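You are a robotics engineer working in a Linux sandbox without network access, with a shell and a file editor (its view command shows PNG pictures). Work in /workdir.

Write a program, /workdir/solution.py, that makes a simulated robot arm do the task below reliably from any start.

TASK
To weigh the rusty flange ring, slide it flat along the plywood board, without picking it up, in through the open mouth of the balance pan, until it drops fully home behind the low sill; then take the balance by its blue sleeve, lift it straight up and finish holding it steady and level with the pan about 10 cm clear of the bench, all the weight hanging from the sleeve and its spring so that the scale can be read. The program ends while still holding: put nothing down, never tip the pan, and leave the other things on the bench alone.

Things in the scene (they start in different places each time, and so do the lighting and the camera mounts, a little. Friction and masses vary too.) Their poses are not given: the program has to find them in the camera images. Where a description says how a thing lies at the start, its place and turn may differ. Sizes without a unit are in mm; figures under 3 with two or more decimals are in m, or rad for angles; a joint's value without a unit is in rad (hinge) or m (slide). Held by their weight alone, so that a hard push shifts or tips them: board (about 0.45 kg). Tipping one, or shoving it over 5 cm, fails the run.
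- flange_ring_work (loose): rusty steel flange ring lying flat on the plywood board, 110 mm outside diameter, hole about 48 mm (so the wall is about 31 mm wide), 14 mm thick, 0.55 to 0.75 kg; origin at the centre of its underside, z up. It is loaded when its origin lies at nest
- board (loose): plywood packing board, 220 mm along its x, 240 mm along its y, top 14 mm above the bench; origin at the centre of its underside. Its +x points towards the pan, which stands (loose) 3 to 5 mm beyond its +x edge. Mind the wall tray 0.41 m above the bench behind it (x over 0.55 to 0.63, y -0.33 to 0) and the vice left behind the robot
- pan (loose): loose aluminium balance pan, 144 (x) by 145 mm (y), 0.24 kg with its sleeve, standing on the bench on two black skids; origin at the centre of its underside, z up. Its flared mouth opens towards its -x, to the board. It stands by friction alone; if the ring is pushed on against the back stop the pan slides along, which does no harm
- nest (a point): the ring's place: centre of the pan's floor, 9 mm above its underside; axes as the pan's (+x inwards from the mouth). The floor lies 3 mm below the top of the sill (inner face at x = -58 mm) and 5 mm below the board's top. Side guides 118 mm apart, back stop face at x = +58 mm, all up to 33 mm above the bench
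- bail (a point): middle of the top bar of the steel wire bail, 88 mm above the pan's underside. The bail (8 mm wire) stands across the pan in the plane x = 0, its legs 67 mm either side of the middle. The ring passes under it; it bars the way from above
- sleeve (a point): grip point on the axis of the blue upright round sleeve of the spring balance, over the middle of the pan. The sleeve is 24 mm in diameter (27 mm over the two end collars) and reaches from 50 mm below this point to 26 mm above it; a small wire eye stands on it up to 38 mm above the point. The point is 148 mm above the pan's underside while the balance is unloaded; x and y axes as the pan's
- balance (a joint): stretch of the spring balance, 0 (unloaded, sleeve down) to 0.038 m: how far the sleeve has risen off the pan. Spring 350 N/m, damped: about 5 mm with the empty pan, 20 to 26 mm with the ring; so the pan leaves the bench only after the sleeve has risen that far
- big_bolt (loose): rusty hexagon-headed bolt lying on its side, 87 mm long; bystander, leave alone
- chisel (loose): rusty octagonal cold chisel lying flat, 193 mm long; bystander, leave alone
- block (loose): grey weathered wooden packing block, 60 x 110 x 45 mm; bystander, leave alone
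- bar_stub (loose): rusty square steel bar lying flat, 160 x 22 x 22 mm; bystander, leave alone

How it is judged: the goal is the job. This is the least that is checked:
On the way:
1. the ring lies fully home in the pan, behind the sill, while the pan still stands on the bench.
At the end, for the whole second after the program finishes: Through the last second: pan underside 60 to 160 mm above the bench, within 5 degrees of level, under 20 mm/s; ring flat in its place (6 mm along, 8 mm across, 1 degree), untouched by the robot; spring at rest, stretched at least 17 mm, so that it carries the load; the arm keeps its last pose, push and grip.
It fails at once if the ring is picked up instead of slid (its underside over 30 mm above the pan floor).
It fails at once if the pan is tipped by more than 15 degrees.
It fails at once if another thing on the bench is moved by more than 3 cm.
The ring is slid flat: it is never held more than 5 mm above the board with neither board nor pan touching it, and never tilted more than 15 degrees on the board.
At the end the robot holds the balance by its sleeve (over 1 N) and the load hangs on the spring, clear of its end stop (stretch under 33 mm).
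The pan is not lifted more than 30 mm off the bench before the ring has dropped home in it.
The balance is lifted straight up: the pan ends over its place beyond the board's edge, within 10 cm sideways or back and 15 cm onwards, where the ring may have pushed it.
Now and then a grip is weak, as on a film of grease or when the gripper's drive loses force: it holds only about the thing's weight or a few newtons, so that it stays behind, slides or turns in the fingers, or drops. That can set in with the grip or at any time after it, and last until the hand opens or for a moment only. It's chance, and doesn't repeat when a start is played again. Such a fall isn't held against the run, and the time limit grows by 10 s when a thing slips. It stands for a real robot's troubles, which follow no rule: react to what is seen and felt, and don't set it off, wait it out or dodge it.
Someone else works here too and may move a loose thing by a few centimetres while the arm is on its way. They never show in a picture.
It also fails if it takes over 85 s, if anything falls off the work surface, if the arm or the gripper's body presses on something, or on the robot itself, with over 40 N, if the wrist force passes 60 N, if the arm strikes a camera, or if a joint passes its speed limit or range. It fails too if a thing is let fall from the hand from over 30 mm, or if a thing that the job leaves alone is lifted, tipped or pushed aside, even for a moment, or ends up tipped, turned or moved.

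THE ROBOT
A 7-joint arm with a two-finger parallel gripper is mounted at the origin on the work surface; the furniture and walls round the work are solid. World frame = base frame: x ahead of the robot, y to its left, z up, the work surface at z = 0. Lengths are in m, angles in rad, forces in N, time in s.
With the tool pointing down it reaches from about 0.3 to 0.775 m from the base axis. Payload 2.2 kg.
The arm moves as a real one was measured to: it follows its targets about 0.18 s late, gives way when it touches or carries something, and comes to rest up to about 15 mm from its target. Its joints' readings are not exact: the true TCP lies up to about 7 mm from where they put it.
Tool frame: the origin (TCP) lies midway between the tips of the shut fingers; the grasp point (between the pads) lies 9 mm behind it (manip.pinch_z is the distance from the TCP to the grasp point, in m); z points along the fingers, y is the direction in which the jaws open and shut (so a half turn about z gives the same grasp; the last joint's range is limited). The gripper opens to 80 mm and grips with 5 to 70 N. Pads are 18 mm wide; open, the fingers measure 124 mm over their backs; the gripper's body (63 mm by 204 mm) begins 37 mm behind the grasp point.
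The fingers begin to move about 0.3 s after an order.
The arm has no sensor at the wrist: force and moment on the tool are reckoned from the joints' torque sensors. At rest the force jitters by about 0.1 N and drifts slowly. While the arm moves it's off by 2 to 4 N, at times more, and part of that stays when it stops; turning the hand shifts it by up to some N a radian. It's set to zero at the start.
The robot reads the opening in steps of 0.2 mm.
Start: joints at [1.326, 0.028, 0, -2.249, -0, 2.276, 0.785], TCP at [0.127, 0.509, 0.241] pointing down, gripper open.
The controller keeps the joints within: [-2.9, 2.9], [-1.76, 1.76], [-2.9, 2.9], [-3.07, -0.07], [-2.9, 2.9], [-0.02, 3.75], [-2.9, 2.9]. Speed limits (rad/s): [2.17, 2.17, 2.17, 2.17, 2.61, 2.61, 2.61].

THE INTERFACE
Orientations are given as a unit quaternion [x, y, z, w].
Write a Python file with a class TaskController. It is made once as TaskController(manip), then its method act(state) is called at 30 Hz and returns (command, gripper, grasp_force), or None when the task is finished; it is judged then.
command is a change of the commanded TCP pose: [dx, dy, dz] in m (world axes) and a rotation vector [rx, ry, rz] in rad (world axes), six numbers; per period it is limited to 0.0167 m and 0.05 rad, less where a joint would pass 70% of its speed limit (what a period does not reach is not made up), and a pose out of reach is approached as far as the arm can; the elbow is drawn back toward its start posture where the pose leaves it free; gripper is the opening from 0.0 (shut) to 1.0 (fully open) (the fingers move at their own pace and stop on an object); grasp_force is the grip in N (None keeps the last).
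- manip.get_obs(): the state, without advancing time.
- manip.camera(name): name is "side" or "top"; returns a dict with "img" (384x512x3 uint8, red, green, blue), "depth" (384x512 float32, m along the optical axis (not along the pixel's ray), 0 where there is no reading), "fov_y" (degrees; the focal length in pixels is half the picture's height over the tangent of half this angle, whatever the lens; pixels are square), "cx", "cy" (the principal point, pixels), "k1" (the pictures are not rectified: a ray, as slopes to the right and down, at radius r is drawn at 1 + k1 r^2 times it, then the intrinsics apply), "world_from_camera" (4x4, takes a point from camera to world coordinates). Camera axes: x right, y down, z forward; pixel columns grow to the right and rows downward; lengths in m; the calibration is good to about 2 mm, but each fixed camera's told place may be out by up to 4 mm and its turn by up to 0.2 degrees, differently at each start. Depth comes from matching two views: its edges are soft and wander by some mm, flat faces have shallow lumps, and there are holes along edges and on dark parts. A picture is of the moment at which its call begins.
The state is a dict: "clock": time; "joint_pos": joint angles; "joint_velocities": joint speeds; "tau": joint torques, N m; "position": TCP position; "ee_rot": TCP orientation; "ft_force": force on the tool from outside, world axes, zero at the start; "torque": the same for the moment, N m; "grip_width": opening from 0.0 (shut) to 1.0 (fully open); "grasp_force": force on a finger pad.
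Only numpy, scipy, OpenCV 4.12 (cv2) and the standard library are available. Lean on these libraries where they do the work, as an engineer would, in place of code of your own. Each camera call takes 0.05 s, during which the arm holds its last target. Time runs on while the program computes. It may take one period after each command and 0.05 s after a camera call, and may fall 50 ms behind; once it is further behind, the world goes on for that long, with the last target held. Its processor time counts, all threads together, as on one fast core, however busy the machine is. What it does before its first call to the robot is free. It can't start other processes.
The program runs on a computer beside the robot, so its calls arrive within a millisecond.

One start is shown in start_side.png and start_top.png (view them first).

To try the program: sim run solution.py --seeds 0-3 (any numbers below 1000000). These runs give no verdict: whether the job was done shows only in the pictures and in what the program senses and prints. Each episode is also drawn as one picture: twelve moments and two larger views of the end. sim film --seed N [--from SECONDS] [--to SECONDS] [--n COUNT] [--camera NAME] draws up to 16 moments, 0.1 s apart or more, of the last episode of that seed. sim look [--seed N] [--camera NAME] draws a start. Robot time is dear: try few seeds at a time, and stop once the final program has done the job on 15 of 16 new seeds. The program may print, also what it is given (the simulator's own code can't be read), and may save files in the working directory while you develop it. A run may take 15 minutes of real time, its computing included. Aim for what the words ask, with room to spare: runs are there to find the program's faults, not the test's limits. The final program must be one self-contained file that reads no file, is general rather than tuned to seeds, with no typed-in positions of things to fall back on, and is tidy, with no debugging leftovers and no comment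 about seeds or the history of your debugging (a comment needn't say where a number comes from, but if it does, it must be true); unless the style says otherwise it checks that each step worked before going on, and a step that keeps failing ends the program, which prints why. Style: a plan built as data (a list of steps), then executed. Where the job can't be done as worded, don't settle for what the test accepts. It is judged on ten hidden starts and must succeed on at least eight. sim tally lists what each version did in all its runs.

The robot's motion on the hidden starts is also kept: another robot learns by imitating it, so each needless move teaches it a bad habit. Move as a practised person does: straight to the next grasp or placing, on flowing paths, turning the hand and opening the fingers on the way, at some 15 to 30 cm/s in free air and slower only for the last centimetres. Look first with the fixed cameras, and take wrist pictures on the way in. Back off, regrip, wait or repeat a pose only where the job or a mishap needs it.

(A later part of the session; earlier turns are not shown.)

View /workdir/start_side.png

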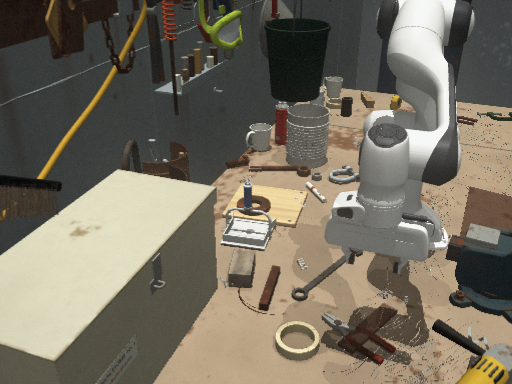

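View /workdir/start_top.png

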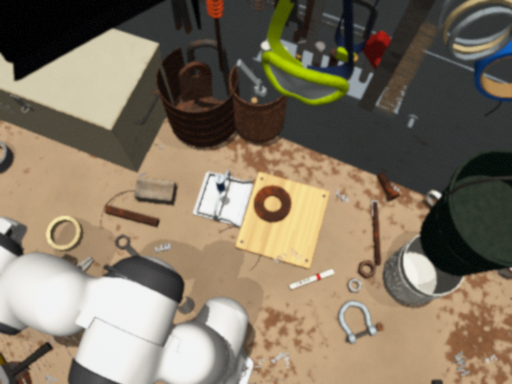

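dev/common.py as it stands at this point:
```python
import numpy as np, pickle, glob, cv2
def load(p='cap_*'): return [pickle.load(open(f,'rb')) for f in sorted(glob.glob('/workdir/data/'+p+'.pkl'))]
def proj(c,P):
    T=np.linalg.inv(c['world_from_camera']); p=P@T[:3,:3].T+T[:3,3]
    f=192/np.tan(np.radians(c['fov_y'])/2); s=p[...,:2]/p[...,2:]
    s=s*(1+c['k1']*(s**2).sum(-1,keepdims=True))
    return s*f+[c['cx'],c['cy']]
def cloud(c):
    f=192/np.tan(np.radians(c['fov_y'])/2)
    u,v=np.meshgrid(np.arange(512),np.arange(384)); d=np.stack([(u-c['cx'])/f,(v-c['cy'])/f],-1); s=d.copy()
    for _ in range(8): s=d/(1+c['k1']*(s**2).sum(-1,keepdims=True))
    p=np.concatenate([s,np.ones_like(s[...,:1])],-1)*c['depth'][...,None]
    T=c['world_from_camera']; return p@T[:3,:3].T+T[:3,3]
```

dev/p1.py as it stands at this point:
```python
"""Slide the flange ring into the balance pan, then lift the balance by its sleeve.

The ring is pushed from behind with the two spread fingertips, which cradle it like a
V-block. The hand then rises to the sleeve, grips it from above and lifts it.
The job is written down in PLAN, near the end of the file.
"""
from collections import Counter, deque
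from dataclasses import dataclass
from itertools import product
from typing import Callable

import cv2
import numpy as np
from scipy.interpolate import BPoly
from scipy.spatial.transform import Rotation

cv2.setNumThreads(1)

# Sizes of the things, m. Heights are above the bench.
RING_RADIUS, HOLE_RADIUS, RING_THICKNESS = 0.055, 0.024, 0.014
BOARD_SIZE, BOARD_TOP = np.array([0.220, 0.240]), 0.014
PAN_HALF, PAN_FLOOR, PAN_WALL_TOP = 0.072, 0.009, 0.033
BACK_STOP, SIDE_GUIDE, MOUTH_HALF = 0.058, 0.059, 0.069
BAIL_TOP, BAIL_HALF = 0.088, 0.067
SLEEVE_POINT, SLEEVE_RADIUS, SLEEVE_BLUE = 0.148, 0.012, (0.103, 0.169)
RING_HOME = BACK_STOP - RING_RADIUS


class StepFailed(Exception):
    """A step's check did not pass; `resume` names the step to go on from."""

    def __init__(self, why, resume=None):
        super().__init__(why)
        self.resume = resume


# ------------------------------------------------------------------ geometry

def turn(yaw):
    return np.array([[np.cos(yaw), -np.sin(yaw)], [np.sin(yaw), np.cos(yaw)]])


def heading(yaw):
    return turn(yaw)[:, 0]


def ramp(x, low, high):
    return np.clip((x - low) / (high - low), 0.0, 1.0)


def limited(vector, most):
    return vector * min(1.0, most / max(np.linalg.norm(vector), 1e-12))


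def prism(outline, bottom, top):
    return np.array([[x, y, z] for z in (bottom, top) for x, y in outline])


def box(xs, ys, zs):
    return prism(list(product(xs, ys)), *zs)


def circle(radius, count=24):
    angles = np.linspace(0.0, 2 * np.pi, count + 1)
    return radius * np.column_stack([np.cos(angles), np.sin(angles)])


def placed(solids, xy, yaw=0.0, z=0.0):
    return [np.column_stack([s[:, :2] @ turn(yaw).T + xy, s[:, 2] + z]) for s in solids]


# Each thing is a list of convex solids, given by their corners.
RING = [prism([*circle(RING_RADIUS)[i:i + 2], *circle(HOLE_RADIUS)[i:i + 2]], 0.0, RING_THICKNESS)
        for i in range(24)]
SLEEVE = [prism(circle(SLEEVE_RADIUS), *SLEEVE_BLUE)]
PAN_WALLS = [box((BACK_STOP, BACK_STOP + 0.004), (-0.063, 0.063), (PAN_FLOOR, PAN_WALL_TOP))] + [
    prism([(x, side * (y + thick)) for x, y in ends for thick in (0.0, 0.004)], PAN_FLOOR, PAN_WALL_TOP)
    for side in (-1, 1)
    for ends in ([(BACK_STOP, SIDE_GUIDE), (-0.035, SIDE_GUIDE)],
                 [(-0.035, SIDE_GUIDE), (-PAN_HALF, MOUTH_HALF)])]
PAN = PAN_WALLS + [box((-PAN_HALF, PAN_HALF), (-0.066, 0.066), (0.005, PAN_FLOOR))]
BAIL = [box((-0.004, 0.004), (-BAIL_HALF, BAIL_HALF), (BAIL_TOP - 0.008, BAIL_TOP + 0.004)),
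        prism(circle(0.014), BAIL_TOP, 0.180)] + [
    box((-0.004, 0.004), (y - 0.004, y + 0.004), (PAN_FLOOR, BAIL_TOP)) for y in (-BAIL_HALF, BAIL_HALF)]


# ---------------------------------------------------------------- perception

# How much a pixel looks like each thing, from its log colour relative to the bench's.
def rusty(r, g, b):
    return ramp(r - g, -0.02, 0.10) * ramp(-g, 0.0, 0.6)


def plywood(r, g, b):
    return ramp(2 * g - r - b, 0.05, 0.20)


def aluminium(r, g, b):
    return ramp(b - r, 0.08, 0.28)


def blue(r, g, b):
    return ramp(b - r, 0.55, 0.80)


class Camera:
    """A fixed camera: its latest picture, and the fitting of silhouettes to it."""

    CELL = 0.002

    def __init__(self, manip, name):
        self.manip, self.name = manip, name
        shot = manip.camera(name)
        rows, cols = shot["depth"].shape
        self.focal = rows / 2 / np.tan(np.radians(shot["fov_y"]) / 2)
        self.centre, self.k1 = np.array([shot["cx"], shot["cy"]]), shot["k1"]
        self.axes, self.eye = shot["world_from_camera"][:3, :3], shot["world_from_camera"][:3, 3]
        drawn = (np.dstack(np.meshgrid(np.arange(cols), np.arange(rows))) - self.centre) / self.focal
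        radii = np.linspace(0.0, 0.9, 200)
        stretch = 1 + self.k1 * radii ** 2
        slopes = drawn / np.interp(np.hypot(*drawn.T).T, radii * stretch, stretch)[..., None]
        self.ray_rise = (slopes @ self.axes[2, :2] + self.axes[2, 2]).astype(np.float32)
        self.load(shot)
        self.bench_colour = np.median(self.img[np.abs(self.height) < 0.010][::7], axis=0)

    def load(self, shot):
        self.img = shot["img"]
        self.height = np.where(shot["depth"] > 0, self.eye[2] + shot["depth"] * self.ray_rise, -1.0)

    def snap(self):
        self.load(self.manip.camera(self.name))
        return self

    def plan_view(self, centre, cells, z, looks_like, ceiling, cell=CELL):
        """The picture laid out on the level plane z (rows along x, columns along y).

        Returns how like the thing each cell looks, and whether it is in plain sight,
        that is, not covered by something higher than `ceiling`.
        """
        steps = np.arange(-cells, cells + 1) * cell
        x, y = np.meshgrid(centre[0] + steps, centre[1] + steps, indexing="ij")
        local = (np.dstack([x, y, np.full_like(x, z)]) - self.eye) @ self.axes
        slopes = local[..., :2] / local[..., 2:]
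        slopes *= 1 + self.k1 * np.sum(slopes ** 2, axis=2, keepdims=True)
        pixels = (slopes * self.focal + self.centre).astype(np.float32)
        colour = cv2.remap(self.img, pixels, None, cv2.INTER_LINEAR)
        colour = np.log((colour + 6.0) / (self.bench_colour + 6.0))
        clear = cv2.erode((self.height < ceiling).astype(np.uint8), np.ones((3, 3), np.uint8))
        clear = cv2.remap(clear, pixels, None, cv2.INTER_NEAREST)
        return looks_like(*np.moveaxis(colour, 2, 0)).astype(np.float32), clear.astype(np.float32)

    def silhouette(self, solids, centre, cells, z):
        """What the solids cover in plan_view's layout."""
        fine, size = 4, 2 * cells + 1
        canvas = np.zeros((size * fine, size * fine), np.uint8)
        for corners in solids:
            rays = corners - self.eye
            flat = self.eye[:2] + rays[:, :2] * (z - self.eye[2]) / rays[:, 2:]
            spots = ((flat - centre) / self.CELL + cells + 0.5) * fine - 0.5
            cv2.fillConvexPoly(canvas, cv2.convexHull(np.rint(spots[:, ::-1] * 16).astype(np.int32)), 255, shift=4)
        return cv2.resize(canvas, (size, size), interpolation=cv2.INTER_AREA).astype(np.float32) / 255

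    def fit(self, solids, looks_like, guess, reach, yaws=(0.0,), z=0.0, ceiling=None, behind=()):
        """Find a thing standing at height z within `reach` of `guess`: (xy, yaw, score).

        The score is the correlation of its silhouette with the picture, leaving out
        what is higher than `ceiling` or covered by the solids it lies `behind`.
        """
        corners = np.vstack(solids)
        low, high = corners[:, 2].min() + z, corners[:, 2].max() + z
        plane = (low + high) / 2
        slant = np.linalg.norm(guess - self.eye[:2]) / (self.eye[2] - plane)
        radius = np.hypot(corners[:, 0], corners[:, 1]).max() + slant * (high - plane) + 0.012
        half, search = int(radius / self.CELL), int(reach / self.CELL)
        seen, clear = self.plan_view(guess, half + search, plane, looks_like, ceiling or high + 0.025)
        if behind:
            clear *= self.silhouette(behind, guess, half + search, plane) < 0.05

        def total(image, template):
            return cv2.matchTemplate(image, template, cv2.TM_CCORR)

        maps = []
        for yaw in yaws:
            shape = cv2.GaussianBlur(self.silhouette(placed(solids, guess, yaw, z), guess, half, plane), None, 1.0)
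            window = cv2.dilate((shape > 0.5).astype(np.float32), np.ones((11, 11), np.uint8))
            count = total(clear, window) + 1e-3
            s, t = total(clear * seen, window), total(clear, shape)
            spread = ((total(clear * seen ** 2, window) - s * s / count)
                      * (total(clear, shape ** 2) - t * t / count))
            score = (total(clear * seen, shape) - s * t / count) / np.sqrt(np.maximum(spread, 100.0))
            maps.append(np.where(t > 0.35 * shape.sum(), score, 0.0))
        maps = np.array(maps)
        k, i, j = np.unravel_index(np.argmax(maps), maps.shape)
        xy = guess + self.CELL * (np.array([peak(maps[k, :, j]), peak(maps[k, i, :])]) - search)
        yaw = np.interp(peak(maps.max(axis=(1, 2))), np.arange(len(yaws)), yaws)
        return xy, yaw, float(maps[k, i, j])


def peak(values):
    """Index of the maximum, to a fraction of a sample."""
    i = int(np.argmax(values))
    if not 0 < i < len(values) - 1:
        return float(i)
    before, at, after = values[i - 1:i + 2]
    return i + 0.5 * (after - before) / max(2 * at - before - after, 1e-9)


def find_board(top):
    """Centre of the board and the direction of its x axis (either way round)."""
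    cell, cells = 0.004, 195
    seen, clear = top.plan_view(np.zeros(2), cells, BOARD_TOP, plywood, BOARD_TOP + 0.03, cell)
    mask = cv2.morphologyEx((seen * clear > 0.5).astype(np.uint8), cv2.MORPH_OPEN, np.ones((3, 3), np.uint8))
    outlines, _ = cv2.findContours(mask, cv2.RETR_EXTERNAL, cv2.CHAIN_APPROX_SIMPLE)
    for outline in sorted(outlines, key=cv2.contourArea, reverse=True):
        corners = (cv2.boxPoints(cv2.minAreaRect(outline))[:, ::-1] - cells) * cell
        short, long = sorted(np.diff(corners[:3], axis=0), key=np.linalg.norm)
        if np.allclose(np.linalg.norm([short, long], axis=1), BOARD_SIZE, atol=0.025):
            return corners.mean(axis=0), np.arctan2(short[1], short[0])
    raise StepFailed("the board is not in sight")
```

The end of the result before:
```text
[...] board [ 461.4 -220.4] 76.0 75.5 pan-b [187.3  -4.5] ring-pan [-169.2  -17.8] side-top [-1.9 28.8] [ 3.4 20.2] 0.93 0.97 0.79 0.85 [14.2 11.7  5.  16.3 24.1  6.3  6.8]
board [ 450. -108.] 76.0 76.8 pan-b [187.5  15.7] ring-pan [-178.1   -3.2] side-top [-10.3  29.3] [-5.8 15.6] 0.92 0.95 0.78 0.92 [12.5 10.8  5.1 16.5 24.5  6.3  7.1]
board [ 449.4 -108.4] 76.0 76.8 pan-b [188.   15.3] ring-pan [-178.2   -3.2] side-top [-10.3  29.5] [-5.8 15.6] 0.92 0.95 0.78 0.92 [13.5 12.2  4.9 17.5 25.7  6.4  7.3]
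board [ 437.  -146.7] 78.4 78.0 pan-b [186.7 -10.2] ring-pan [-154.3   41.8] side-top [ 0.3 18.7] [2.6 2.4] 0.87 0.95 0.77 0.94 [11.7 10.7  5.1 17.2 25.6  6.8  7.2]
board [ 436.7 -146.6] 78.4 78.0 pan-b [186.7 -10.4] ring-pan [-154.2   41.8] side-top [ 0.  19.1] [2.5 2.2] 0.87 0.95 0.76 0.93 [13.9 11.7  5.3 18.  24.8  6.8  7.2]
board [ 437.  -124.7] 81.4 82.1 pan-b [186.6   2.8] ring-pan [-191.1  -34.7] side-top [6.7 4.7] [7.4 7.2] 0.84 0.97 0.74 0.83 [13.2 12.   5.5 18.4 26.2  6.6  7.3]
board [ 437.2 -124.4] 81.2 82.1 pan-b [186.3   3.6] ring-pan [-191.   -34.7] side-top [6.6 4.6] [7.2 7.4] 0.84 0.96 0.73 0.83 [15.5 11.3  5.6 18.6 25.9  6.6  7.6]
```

```bash
cd /workdir/dev; cat > t2.py <<'E'
from common import *
from p1 import *
class M:
    def __init__(s,d,suf=''): s.d=d;s.suf=suf
    def camera(s,n): return s.d[n+s.suf]
np.set_printoptions(precision=1,suppress=True)
rows=[]
for d in load():
    top=Camera(M(d),'top');side=Camera(M(d),'side')
    b,yaw=find_board(top)
    f=[top.fit(PAN,aluminium,b+0.186*heading(y),0.06,[y],ceiling=0.06) for y in (yaw,yaw+np.pi)]
    pan,yaw,s2=max(f,key=lambda r:r[2])
    ring,_,s1=top.fit(RING,rusty,b,0.12,z=BOARD_TOP)
    r2,_,s4=side.fit(RING,rusty,ring,0.06,z=BOARD_TOP,behind=placed(PAN_WALLS+BAIL,pan,yaw))
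    p2,y2,s=side.fit(PAN+BAIL,aluminium,pan,0.05,[yaw],ceiling=0.22)
    sl,_,s3=side.fit(SLEEVE,blue,pan,0.06,ceiling=.25)
    print((r2-ring)*1e3,(p2-pan)*1e3,s,(sl-pan)*1e3)
    c=d['side'];u,v=proj(c,np.r_[pan,0.08]).astype(int)
    I=c['img'][v-42:v+42,u-30:u+30,::-1];L=np.log((I[...,::-1]+6.)/(side.bench_colour+6))
    I=cv2.resize(I,None,fx=5,fy=5,interpolation=cv2.INTER_NEAREST)
    for s in placed(PAN+SLEEVE,p2,yaw):
        q=(proj(c,s)-[u-30,v-42]+.5)*5
        cv2.polylines(I,[cv2.convexHull(q.astype(np.int32))],True,(0,0,255))
    F=cv2.resize((blue(*np.moveaxis(L,2,0))*255).astype(np.uint8),None,fx=5,fy=5,interpolation=cv2.INTER_NEAREST)
    rows.append(np.vstack([I,np.dstack([F]*3)]))
cv2.imwrite('../pics/a.png',np.hstack(rows))
E
OMP_NUM_THREADS=1 python3 t2.py
```

View /workdir/pics/a.png

```text
[ 0.5 -6.1] [ 0.4 -5.6] 0.8404600620269775 [-2.5 13.3]
[ 2.1 -7.5] [ 1.7 -7. ] 0.8376561999320984 [ 1.9 -6. ]
[ 3.4 19.6] [ 0.7 14.2] 0.7952367067337036 [-1.9 28.5]
[-5.5 16.9] [-7.1 12.1] 0.8252704739570618 [-10.2  29.7]
[2.8 2.6] [2.6 1.3] 0.8353506326675415 [ 0.2 18.7]
[7.7 6.7] [5.4 6. ] 0.8316651582717896 [6.6 4.7]
```

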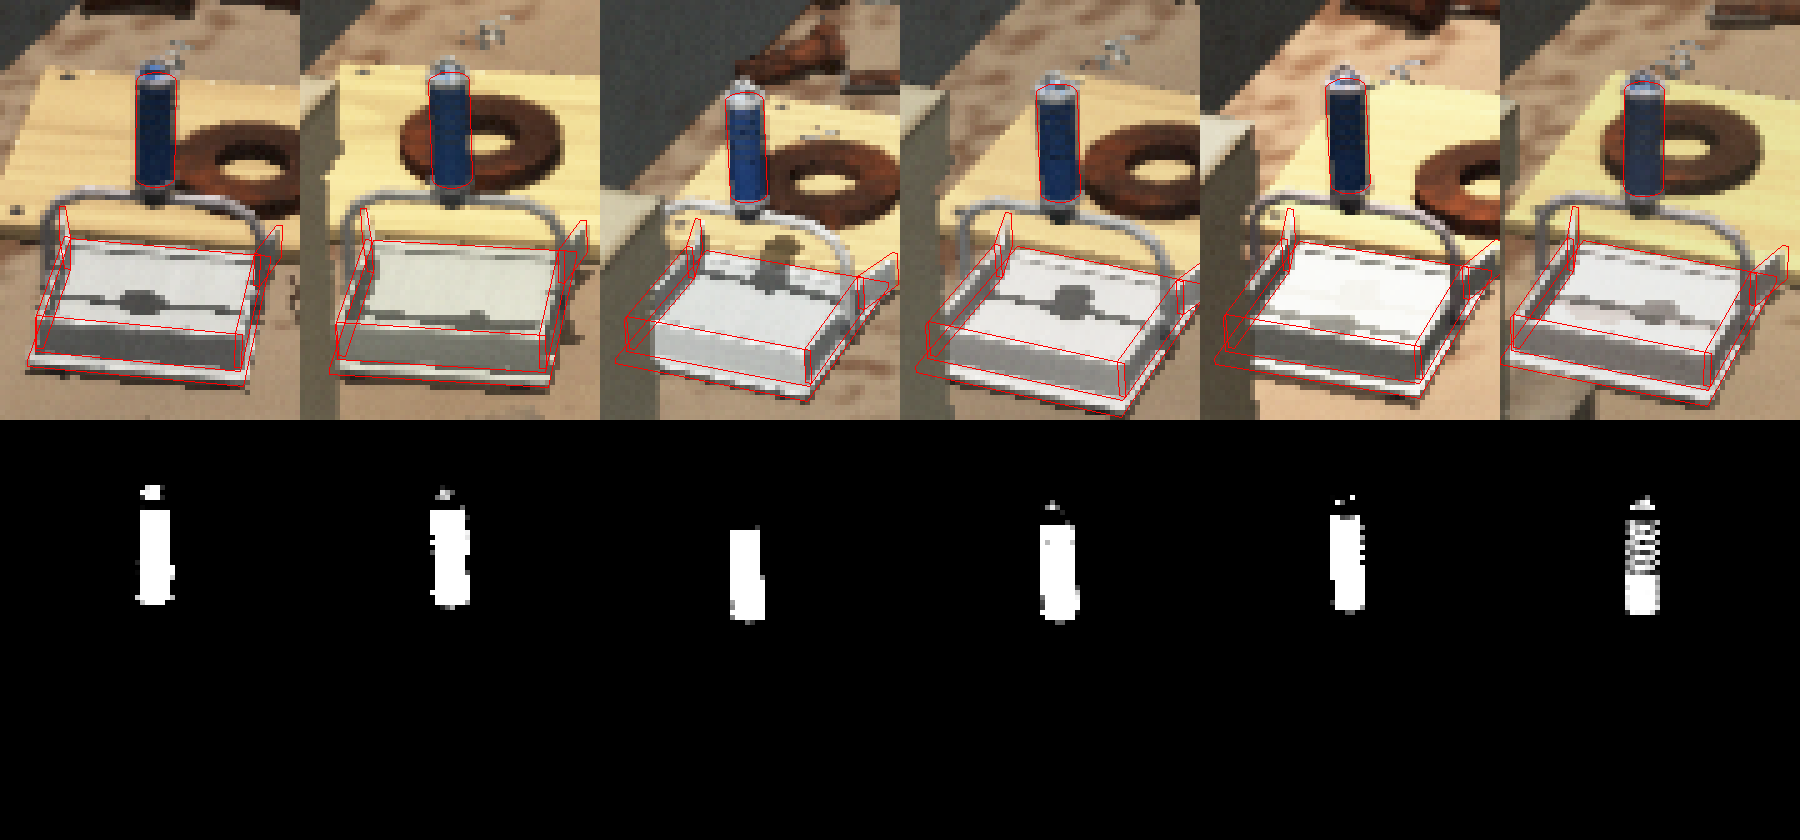

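```bash
cd /workdir/dev; python3 - <<'E'
s=open('p1.py').read()
s=s.replace('''def blue(r, g, b):
    return ramp(b - r, 0.55, 0.80)


''','').replace("SLEEVE = [prism(circle(SLEEVE_RADIUS), *SLEEVE_BLUE)]\n","").replace("SLEEVE_POINT, SLEEVE_RADIUS, SLEEVE_BLUE = 0.148, 0.012, (0.103, 0.169)","SLEEVE_POINT, SLEEVE_WIDTH = 0.148, 0.024")
open('p1.py','w').write(s)
E
cat > p2.py <<'E'


class Scene:
    """Where the things are, in the top camera's idea of the world.

    The top camera makes the survey. Once the arm hides the work from it, the side
    camera follows the ring and the pan, corrected by how the two differed in the survey.
    """

    def __init__(self, manip):
        self.top, self.side = Camera(manip, "top"), Camera(manip, "side")
        self.board, yaw = find_board(self.top)
        beyond = BOARD_SIZE[0] / 2 + PAN_HALF
        ends = [self.top.fit(PAN, aluminium, self.board + beyond * heading(end), 0.06, [end], ceiling=0.06)
                for end in (yaw, yaw + np.pi)]
        self.pan, self.board_yaw, _ = max(ends, key=lambda found: found[2])
        self.pan, self.yaw, pan_score = self.top.fit(
            PAN, aluminium, self.pan, 0.012, self.board_yaw + np.radians(np.arange(-6, 7, 3)), ceiling=0.06)
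        self.ring, _, ring_score = self.top.fit(RING, rusty, self.board, 0.12, z=BOARD_TOP)
        if min(pan_score, ring_score) < 0.6:
            raise StepFailed("the ring or the pan is not in sight")
        self.pan_bias = self.ring_bias = np.zeros(2)
        self.pan_bias = self.see_pan()[0] - self.pan
        self.ring_bias = self.see_ring(self.ring)[0] - self.ring

    def in_pan(self, xy):
        return (xy - self.pan) @ turn(self.yaw)

    def from_pan(self, xy):
        return self.pan + xy @ turn(self.yaw).T

    def see_pan(self, guess=None, z=0.0, reach=0.06):
        guess = (self.pan if guess is None else guess) + self.pan_bias
        xy, _, score = self.side.fit(PAN, aluminium, guess, reach, [self.yaw], z, z + 0.06,
                                     placed(PAN_INSIDE, guess, self.yaw, z))
        return xy - self.pan_bias, score

    def see_ring(self, guess, z=0.0, reach=0.06):
        rest = np.interp(self.in_pan(guess)[0], [-PAN_HALF, 0.0], [BOARD_TOP, PAN_FLOOR])
        xy, _, score = self.side.fit(RING, rusty, guess + self.ring_bias, reach, z=z + rest,
                                     behind=placed(PAN_WALLS + BAIL, self.pan + self.pan_bias, self.yaw, z))
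        return xy - self.ring_bias, score


PAN_INSIDE = [box((-0.11, 0.035), (-0.05, 0.05), (PAN_FLOOR, 0.025))]

# -------------------------------------------------------------------- motion

PERIOD = 1 / 30
MAX_STEP, MAX_TURN = 0.0165, 0.045
FULL_OPENING = 0.080
PUSH_OPENING, PUSH_LEAN = 0.056, np.radians(12)
CRADLE = np.sqrt(RING_RADIUS ** 2 - (PUSH_OPENING / 2) ** 2) + 0.0085


def bezier(points, count=60):
    return BPoly(np.array(points, float)[:, None], [0, 1])(np.linspace(0, 1, count))


def orientation(pose):
    return Rotation.from_euler("ZYX", [pose[3], -pose[4], np.pi])


class Arm:
    """Follows `goal`, a pose (x, y, z, yaw, lean), trimming out the arm's standing error."""

    def __init__(self, state):
        self.sent_place, self.sent_turn = np.array(state["position"]), Rotation.from_quat(state["ee_rot"])
        self.goal = np.array([*self.sent_place, self.sent_turn.as_euler("ZYX")[0], 0.0])
        self.due = self.goal.copy()
        self.past = deque([(state["clock"], self.goal.copy())], maxlen=30)
        self.trim, self.trim_turn = np.zeros(3), np.zeros(3)
        self.trim_gain = np.full(3, 2.0)
        self.speed = 0.0
        self.opening, self.grip = FULL_OPENING, 40.0
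        self.clock = state["clock"]
        self.sense(state)

    def sense(self, state):
        self.dt = float(np.clip(state["clock"] - self.clock, PERIOD, 0.1))
        self.clock = state["clock"]
        self.place, self.turn = np.array(state["position"]), Rotation.from_quat(state["ee_rot"])
        self.force = np.array(state["ft_force"])
        self.width, self.pad_force = state["grip_width"] * FULL_OPENING, state["grasp_force"]

    def command(self):
        self.past.append((self.clock, self.goal.copy()))
        times, goals = map(np.array, zip(*self.past))
        self.due = np.array([np.interp(self.clock - 0.18, times, g) for g in goals.T])
        gain = self.trim_gain * self.dt / (1 + (self.speed / 0.1) ** 2)
        self.trim = limited(self.trim + gain * (self.due[:3] - self.place), 0.025)
        self.trim_turn = limited(self.trim_turn + gain.min() * (orientation(self.due) * self.turn.inv()).as_rotvec(), 0.08)
        step = limited(self.goal[:3] + self.trim - self.sent_place, MAX_STEP)
        wanted = Rotation.from_rotvec(self.trim_turn) * orientation(self.goal)
        twist = limited((wanted * self.sent_turn.inv()).as_rotvec(), MAX_TURN)
        self.sent_place = self.sent_place + step
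        self.sent_turn = Rotation.from_rotvec(twist) * self.sent_turn
        return np.r_[step, twist], self.opening / FULL_OPENING, self.grip

    def travel(self, route, cruise, end_speed=0.0, accel=0.5):
        """Move along route(), a table of poses that may change on the way; yields the distance left."""
        at, slack = 0.0, np.zeros(5)
        last = self.goal.copy()
        while True:
            poses = route()
            index = np.arange(len(poses))
            length = np.r_[0, np.cumsum(np.linalg.norm(np.diff(poses[:, :3], axis=0), axis=1) + 1e-9)]
            pose_at = lambda i: np.array([np.interp(i, index, column) for column in poses.T])
            slack = (slack + last - pose_at(at)) * np.exp(-5 * self.dt)
            done = np.interp(at, index, length)
            brake = np.sqrt(max(end_speed, 0.01) ** 2 + 2 * 0.7 * accel * (length[-1] - done))
            self.speed = min(self.speed + accel * self.dt, cruise, brake)
            done += self.speed * self.dt
            at = np.interp(done, length, index)
            last = pose_at(at)
            self.goal = last + slack
            yield max(length[-1] - done, 0.0)
            if done >= length[-1] and np.linalg.norm(slack[:3]) < 0.002:
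                self.goal, self.speed = last, end_speed
                return

    def wait(self, seconds):
        until = self.clock + seconds
        self.speed = 0.0
        while self.clock < until:
            yield


class Job:
    def __init__(self, manip, arm):
        self.manip, self.arm = manip, arm
        self.offset = np.zeros(2)
        self.floor = BOARD_TOP + 0.002

    def survey(self):
        self.scene = Scene(self.manip)
        print("survey", self.scene.pan, np.degrees(self.scene.yaw), self.scene.in_pan(self.scene.ring))
        yield

    def push_route(self, start, overshoot=0.006):
        s = self.scene
        x, y = s.in_pan(start)
        end = RING_HOME + overshoot
        for bend in np.arange(-0.10, min(x, -0.10) - 0.04, -0.005):
            path = bezier([(x, y), (bend, 0), (max(bend, x) + 0.05, 0)], 40)
            gap = np.hypot(path[:, 0] + PAN_HALF, np.abs(path[:, 1]) - MOUTH_HALF) - RING_RADIUS
            if gap.min() >= min(0.010, gap[0] - 0.001):
                break
        lead = limited((path[0] - path[1]) * 1e3, 0.020)
        path = np.vstack([path[0] + lead, path, np.linspace(path[-1], (end, 0), 20)[1:]])
        slope = np.arctan2(*np.gradient(path, axis=0).T[::-1])
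        yaw = s.yaw + slope - np.clip(0.6 * slope, -0.3, 0.3)
        tcp = s.from_pan(path) - CRADLE * np.column_stack([np.cos(yaw), np.sin(yaw)]) + self.offset
        return np.column_stack([tcp, np.full(len(path), self.floor + 0.002), yaw, np.full(len(path), PUSH_LEAN)])

    def reach_ring(self):
        arm, s = self.arm, self.scene
        start = arm.goal.copy()
        arm.opening = PUSH_OPENING

        def route():
            end = self.push_route(s.ring)[0]
            end[2] = self.floor + 0.012
            middle = (start + end) / 2
            middle[:2] *= np.hypot(*end[:2]) / np.hypot(*middle[:2]) * 0.9
            middle[2] = start[2]
            return bezier([start, middle, end + [0, 0, 0.2, 0, 0], end + [0, 0, 0.08, 0, 0], end])

        looks = [0.25, 0.12, 0.04]
        for left in arm.travel(route, 0.28, 0.025):
            if looks and left < looks[0]:
                looks.pop(0)
                s.side.snap()
                pan, ring = s.see_pan(), s.see_ring(s.ring)
                print("look %.2f" % arm.clock, (pan[0] - s.pan) * 1e3, pan[1], (ring[0] - s.ring) * 1e3, ring[1])
                if np.linalg.norm(ring[0] - s.ring) > 0.006 and ring[1] > 0.6:
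                    s.ring = ring[0]
                if np.linalg.norm(pan[0] - s.pan) > 0.006 and pan[1] > 0.6:
                    s.pan = pan[0]
            yield

    def touch_board(self):
        arm = self.arm
        arm.trim_gain[2] = 0
        forces = deque(maxlen=8)
        while arm.goal[2] > -0.015:
            forces.append(arm.force[2])
            if arm.place[2] < self.floor + 0.010 and forces[-1] > forces[0] + 4:
                break
            arm.goal[2] -= 0.025 * arm.dt
            yield
        else:
            raise StepFailed("no board")
        self.floor = arm.place[2]
        print("touch %.2f" % arm.clock, arm.place, arm.goal, arm.trim)
        arm.goal[2] = self.floor + 0.002
        arm.past.clear()
        arm.trim_gain[2] = 2.0

    def slide(self):
        arm, s = self.arm, self.scene
        start, next_look = s.ring.copy(), arm.clock + 0.5
        for left in arm.travel(lambda: self.push_route(start), 0.07, accel=0.2):
            if arm.clock > next_look:
                next_look = arm.clock + 0.35
                s.side.snap()
                axis = arm.turn.apply([1, 0, 0])[:2]
                cradle = arm.place[:2] + CRADLE * axis / np.linalg.norm(axis)
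                ring, score = s.see_ring(cradle - self.offset, reach=0.03)
                pan = s.see_pan()
                print("push %.2f" % arm.clock, s.in_pan(ring) * 1e3, "%.2f" % score, "off", (cradle - ring) @ turn(s.yaw) * 1e3, "pan", s.in_pan(pan[0]) * 1e3, "%.2f" % pan[1], arm.force)
                if score > 0.6 and np.linalg.norm(ring - start) > 0.012 and s.in_pan(ring)[0] < -0.06:
                    self.offset += 0.7 * (cradle - ring - self.offset)
            if np.linalg.norm(arm.force) > 25:
                raise StepFailed("jam")
            yield
        yield from arm.wait(0.4)
        s.side.snap()
        pan = s.see_pan()
        print("pan moved", s.in_pan(pan[0]) * 1e3, pan[1])
        s.pan = pan[0]
        ring, score = s.see_ring(s.pan, reach=0.03)
        print("ring", s.in_pan(ring) * 1e3, score, "hand", s.in_pan(arm.place[:2] - self.offset) * 1e3 + [CRADLE * 1e3, 0])

    def reach_sleeve(self):
        arm, s = self.arm, self.scene
        start = arm.goal.copy()
        z = SLEEVE_POINT + 0.010 - self.manip.pinch_z + (self.floor - BOARD_TOP - 0.002)
        end = np.array([*(s.pan + self.offset), z, s.yaw, 0.0])
        back = np.r_[-0.02 * heading(s.yaw), 0.02, 0, 0]
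        high = start + back
        high[2] = z + 0.02
        for left in arm.travel(lambda: bezier([start, start + back, high, high, end + [0, 0, 0.015, 0, 0], end]), 0.2):
            yield
        yield from arm.wait(0.5)
        print("at sleeve", (arm.place - end[:3]) * 1e3)
        s.side.snap()
        s.top.snap()

    def grip(self):
        arm = self.arm
        arm.opening = 0.0
        yield from arm.wait(1.2)
        print("grip", arm.width, arm.pad_force, arm.force)

    def lift(self):
        arm, s = self.arm, self.scene
        start = arm.goal.copy()
        for left in arm.travel(lambda: bezier([start, start + [0, 0, 0.123, 0, 0]]), 0.15, accel=0.3):
            yield
        yield from arm.wait(1.5)
        s.side.snap()
        pan, ring = s.see_pan(z=0.1), s.see_ring(s.pan, z=0.1)
        print("lifted", arm.width, arm.pad_force, arm.force, s.in_pan(pan[0]) * 1e3, pan[1], s.in_pan(ring[0]) * 1e3, ring[1])


class TaskController:
    def __init__(self, manip):
        self.manip, self.arm = manip, None

    def run(self):
        job = self.job = Job(self.manip, self.arm)
        for step in (job.survey, job.reach_ring, job.touch_board, job.slide, job.reach_sleeve, job.grip, job.lift):
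            self.step = step.__name__
            try:
                yield from step()
            except StepFailed as e:
                print(e)
                return

    def act(self, state):
        if self.arm is None:
            self.arm = Arm(state)
            self.steps = self.run()
        self.arm.sense(state)
        if next(self.steps, "done") == "done":
            return None
        return self.arm.command()
E
cat > wrap.py <<'E'


import pickle as _pk, time as _tm, os as _os
np.set_printoptions(precision=3, suppress=True, linewidth=200)
_Base = TaskController
class _M:
    def __init__(s, m, f): s.m, s.f, s.pinch_z = m, f, m.pinch_z
    def get_obs(s): return s.m.get_obs()
    def camera(s, n):
        st = s.m.get_obs(); c = s.m.camera(n)
        _pk.dump(('cam', n, st, c), s.f); return c
class TaskController(_Base):
    def __init__(s, m):
        name = '/workdir/data/log_%d_%d.pkl' % (_tm.time() % 1e6, _os.getpid())
        print('LOG', name); s._f = open(name, 'wb')
        super().__init__(_M(m, s._f))
    def act(s, st):
        r = super().act(st); a = s.arm
        _pk.dump(('st', st, r, dict(goal=a.goal.copy(), sent=a.sent_place.copy(), sentq=a.sent_turn.as_quat(), trim=a.trim.copy(), step=str(getattr(s, 'step', '')))), s._f); s._f.flush()
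        return r
E
cat p1.py p2.py wrap.py > try.py; cd ..; sim run dev/try.py --seeds 0; ls pics
```

```text
seed 0: ran (16.07 s, 0.06 s of it while the program computed)
  peaks (forces smoothed over 0.04 s; joint_speed as a share of its limit): {'wrist_N': 9.91, 'joint_speed': 0.64}
  printed:
    LOG /workdir/data/log_221706_1113.pkl
    survey [0.48  0.078] 76.72123742737746 [-0.178 -0.004]
    look 2.49 [0.089 0.379] 0.9068440794944763 [-1.024  0.112] 0.8876522779464722
    look 2.94 [0.093 0.408] 0.9090206623077393 [-0.315 -2.389] 0.8863368034362793
    look 3.29 [0.169 0.475] 0.9092438220977783 [-0.696 -2.148] 0.8666270971298218
    touch 5.14 [ 0.425 -0.165  0.017] [ 0.427 -0.171 -0.008  1.357  0.209] [ 0.009 -0.022 -0.007]
    push 5.67 [-181.272   -4.65 ] 0.93 off [ 7.411 -6.302] pan [ 0.477 -0.181] 0.91 [-0.594 -1.14   1.56 ]
    push 6.03 [-171.724   -4.944] 0.86 off [17.626 -2.64 ] pan [ 0.39 -0.11] 0.91 [-2.73  -2.153  4.506]
    push 6.41 [-146.528   -2.864] 0.85 off [20.593 -2.929] pan [ 0.271 -0.124] 0.92 [-1.631 -4.996  8.278]
    push 6.76 [-114.795   -1.521] 0.84 off [21.515 -3.137] pan [0.373 0.011] 0.92 [-4.181 -3.599  8.358]
    push 7.14 [-76.021   2.186] 0.81 off [22.844 -4.238] pan [ 0.336 -0.131] 0.91 [-1.77  -1.962  5.688]
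    push 7.53 [-43.931   8.575] 0.83 off [24.243 -6.88 ] pan [2.158 2.74 ] 0.91 [ 1.67  -1.318  3.286]
    push 7.91 [-32.089  14.753] 0.82 off [40.31  -7.287] pan [6.495 9.063] 0.86 [ 0.665 -0.374  1.54 ]
    push 8.29 [-20.714  17.685] 0.51 off [ 54.22  -10.545] pan [6.959 9.291] 0.82 [-3.    -2.43   2.145]
    pan moved [11.989  7.992] 0.840034544467926
    ring [-32.871   8.674] 0.5520756244659424 hand [ 3.931 -0.214]
    at sleeve [-3.833  9.417 10.392]
    grip 0.00048496894409937887 0.0 [-1.599  0.723 -0.926]
    lifted 0.00048496894409937887 0.0 [-2.639  0.526 -0.909] [36.769 15.656] 0.1408935934305191 [42.249 53.027] 0.1754632592201233
seed 0 drawn, picture: /workdir/pics/film_7_0.png
1 run
a.png
f_side.png
f_top.png
film_7_0.png
map.png
ortho.png
ortho2.png
side_c.png
side_z.png
top_c.png
top_z.png
```

View /workdir/pics/film_7_0.png

```bash
cd /workdir/dev; cat > lg.py <<'E'
import pickle,sys,glob,numpy as np,cv2,os
from scipy.spatial.transform import Rotation as R
def read(f=None):
    f=f or max(glob.glob('/workdir/data/log_*'),key=os.path.getmtime)
    if not os.path.exists(f): f=glob.glob('/workdir/data/log_*%s*'%f)[0]
    o=[];h=open(f,'rb')
    while True:
        try:o.append(pickle.load(h))
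        except Exception:break
    return [x for x in o if x[0]=='st'],[x for x in o if x[0]=='cam']
def plot(t,panels,name,W=1800,H=170):
    out=[];cols=[(0,0,220),(0,150,0),(220,0,0),(0,160,220),(200,0,200),(120,120,0),(0,0,0)]
    for title,Y in panels:
        Y=np.array(Y,float).reshape(len(t),-1);I=np.full((H,W,3),255,np.uint8);lo,hi=Y.min(),Y.max()+1e-9
        X=lambda x:(50+(x-t[0])/(t[-1]-t[0])*(W-60));Yp=lambda y:H-8-(y-lo)/(hi-lo)*(H-16)
        for k in np.arange(np.ceil(t[0]),t[-1],1):cv2.line(I,(int(X(k)),0),(int(X(k)),H),(220,220,220));cv2.putText(I,'%d'%k,(int(X(k)),H-2),0,.35,(0,0,0))
        st=10**np.floor(np.log10((hi-lo)/2));st*=1 if (hi-lo)/st<8 else 2 if (hi-lo)/st<14 else 5
        for v in np.arange(np.ceil(lo/st)*st,hi,st):cv2.line(I,(50,int(Yp(v))),(W,int(Yp(v))),(220,220,220));cv2.putText(I,'%.3g'%v,(0,int(Yp(v))+4),0,.35,(0,0,0))
        for j in range(Y.shape[1]):cv2.polylines(I,[np.column_stack([X(t),Yp(Y[:,j])]).astype(np.int32)],False,cols[j],1,cv2.LINE_AA)
        cv2.putText(I,title,(60,14),0,.5,(0,0,0));I[-1]=0;out.append(I)
    cv2.imwrite(name,np.vstack(out))
if __name__=='__main__':
    S,C=read(sys.argv[1] if len(sys.argv)>1 else None)
    if len(sys.argv)>2:S=[s for s in S if float(sys.argv[2])<s[1]['clock']<float(sys.argv[3])]
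    g=lambda k:np.array([s[1][k] for s in S]);e=lambda k:np.array([s[3][k] for s in S])
    t=g('clock');p=g('position');dl=lambda A:np.column_stack([np.interp(t-.18,t,a) for a in A.T])
    G=e('goal');Rg=R.from_euler('ZYX',np.column_stack([dl(G)[:,3],-dl(G)[:,4],t*0+np.pi]))
    plot(t,[('vel',np.gradient(p,t,axis=0)),('pos-sent(delayed) mm',(p-dl(e('sent')))*1e3),('pos-goal(delayed) mm',(p-dl(G[:,:3]))*1e3),('z, goal z (clipped)',np.clip(np.column_stack([p[:,2],G[:,2]]),0,0.04)*1e3),('force',g('ft_force')),('rot err deg',np.degrees((R.from_quat(g('ee_rot'))*Rg.inv()).as_rotvec())),('width mm/pad N',np.column_stack([g('grip_width')*80,g('grasp_force')])),('qd',g('joint_velocities'))],'/workdir/pics/plot.png')
E
python3 lg.py
```

View /workdir/pics/plot.png

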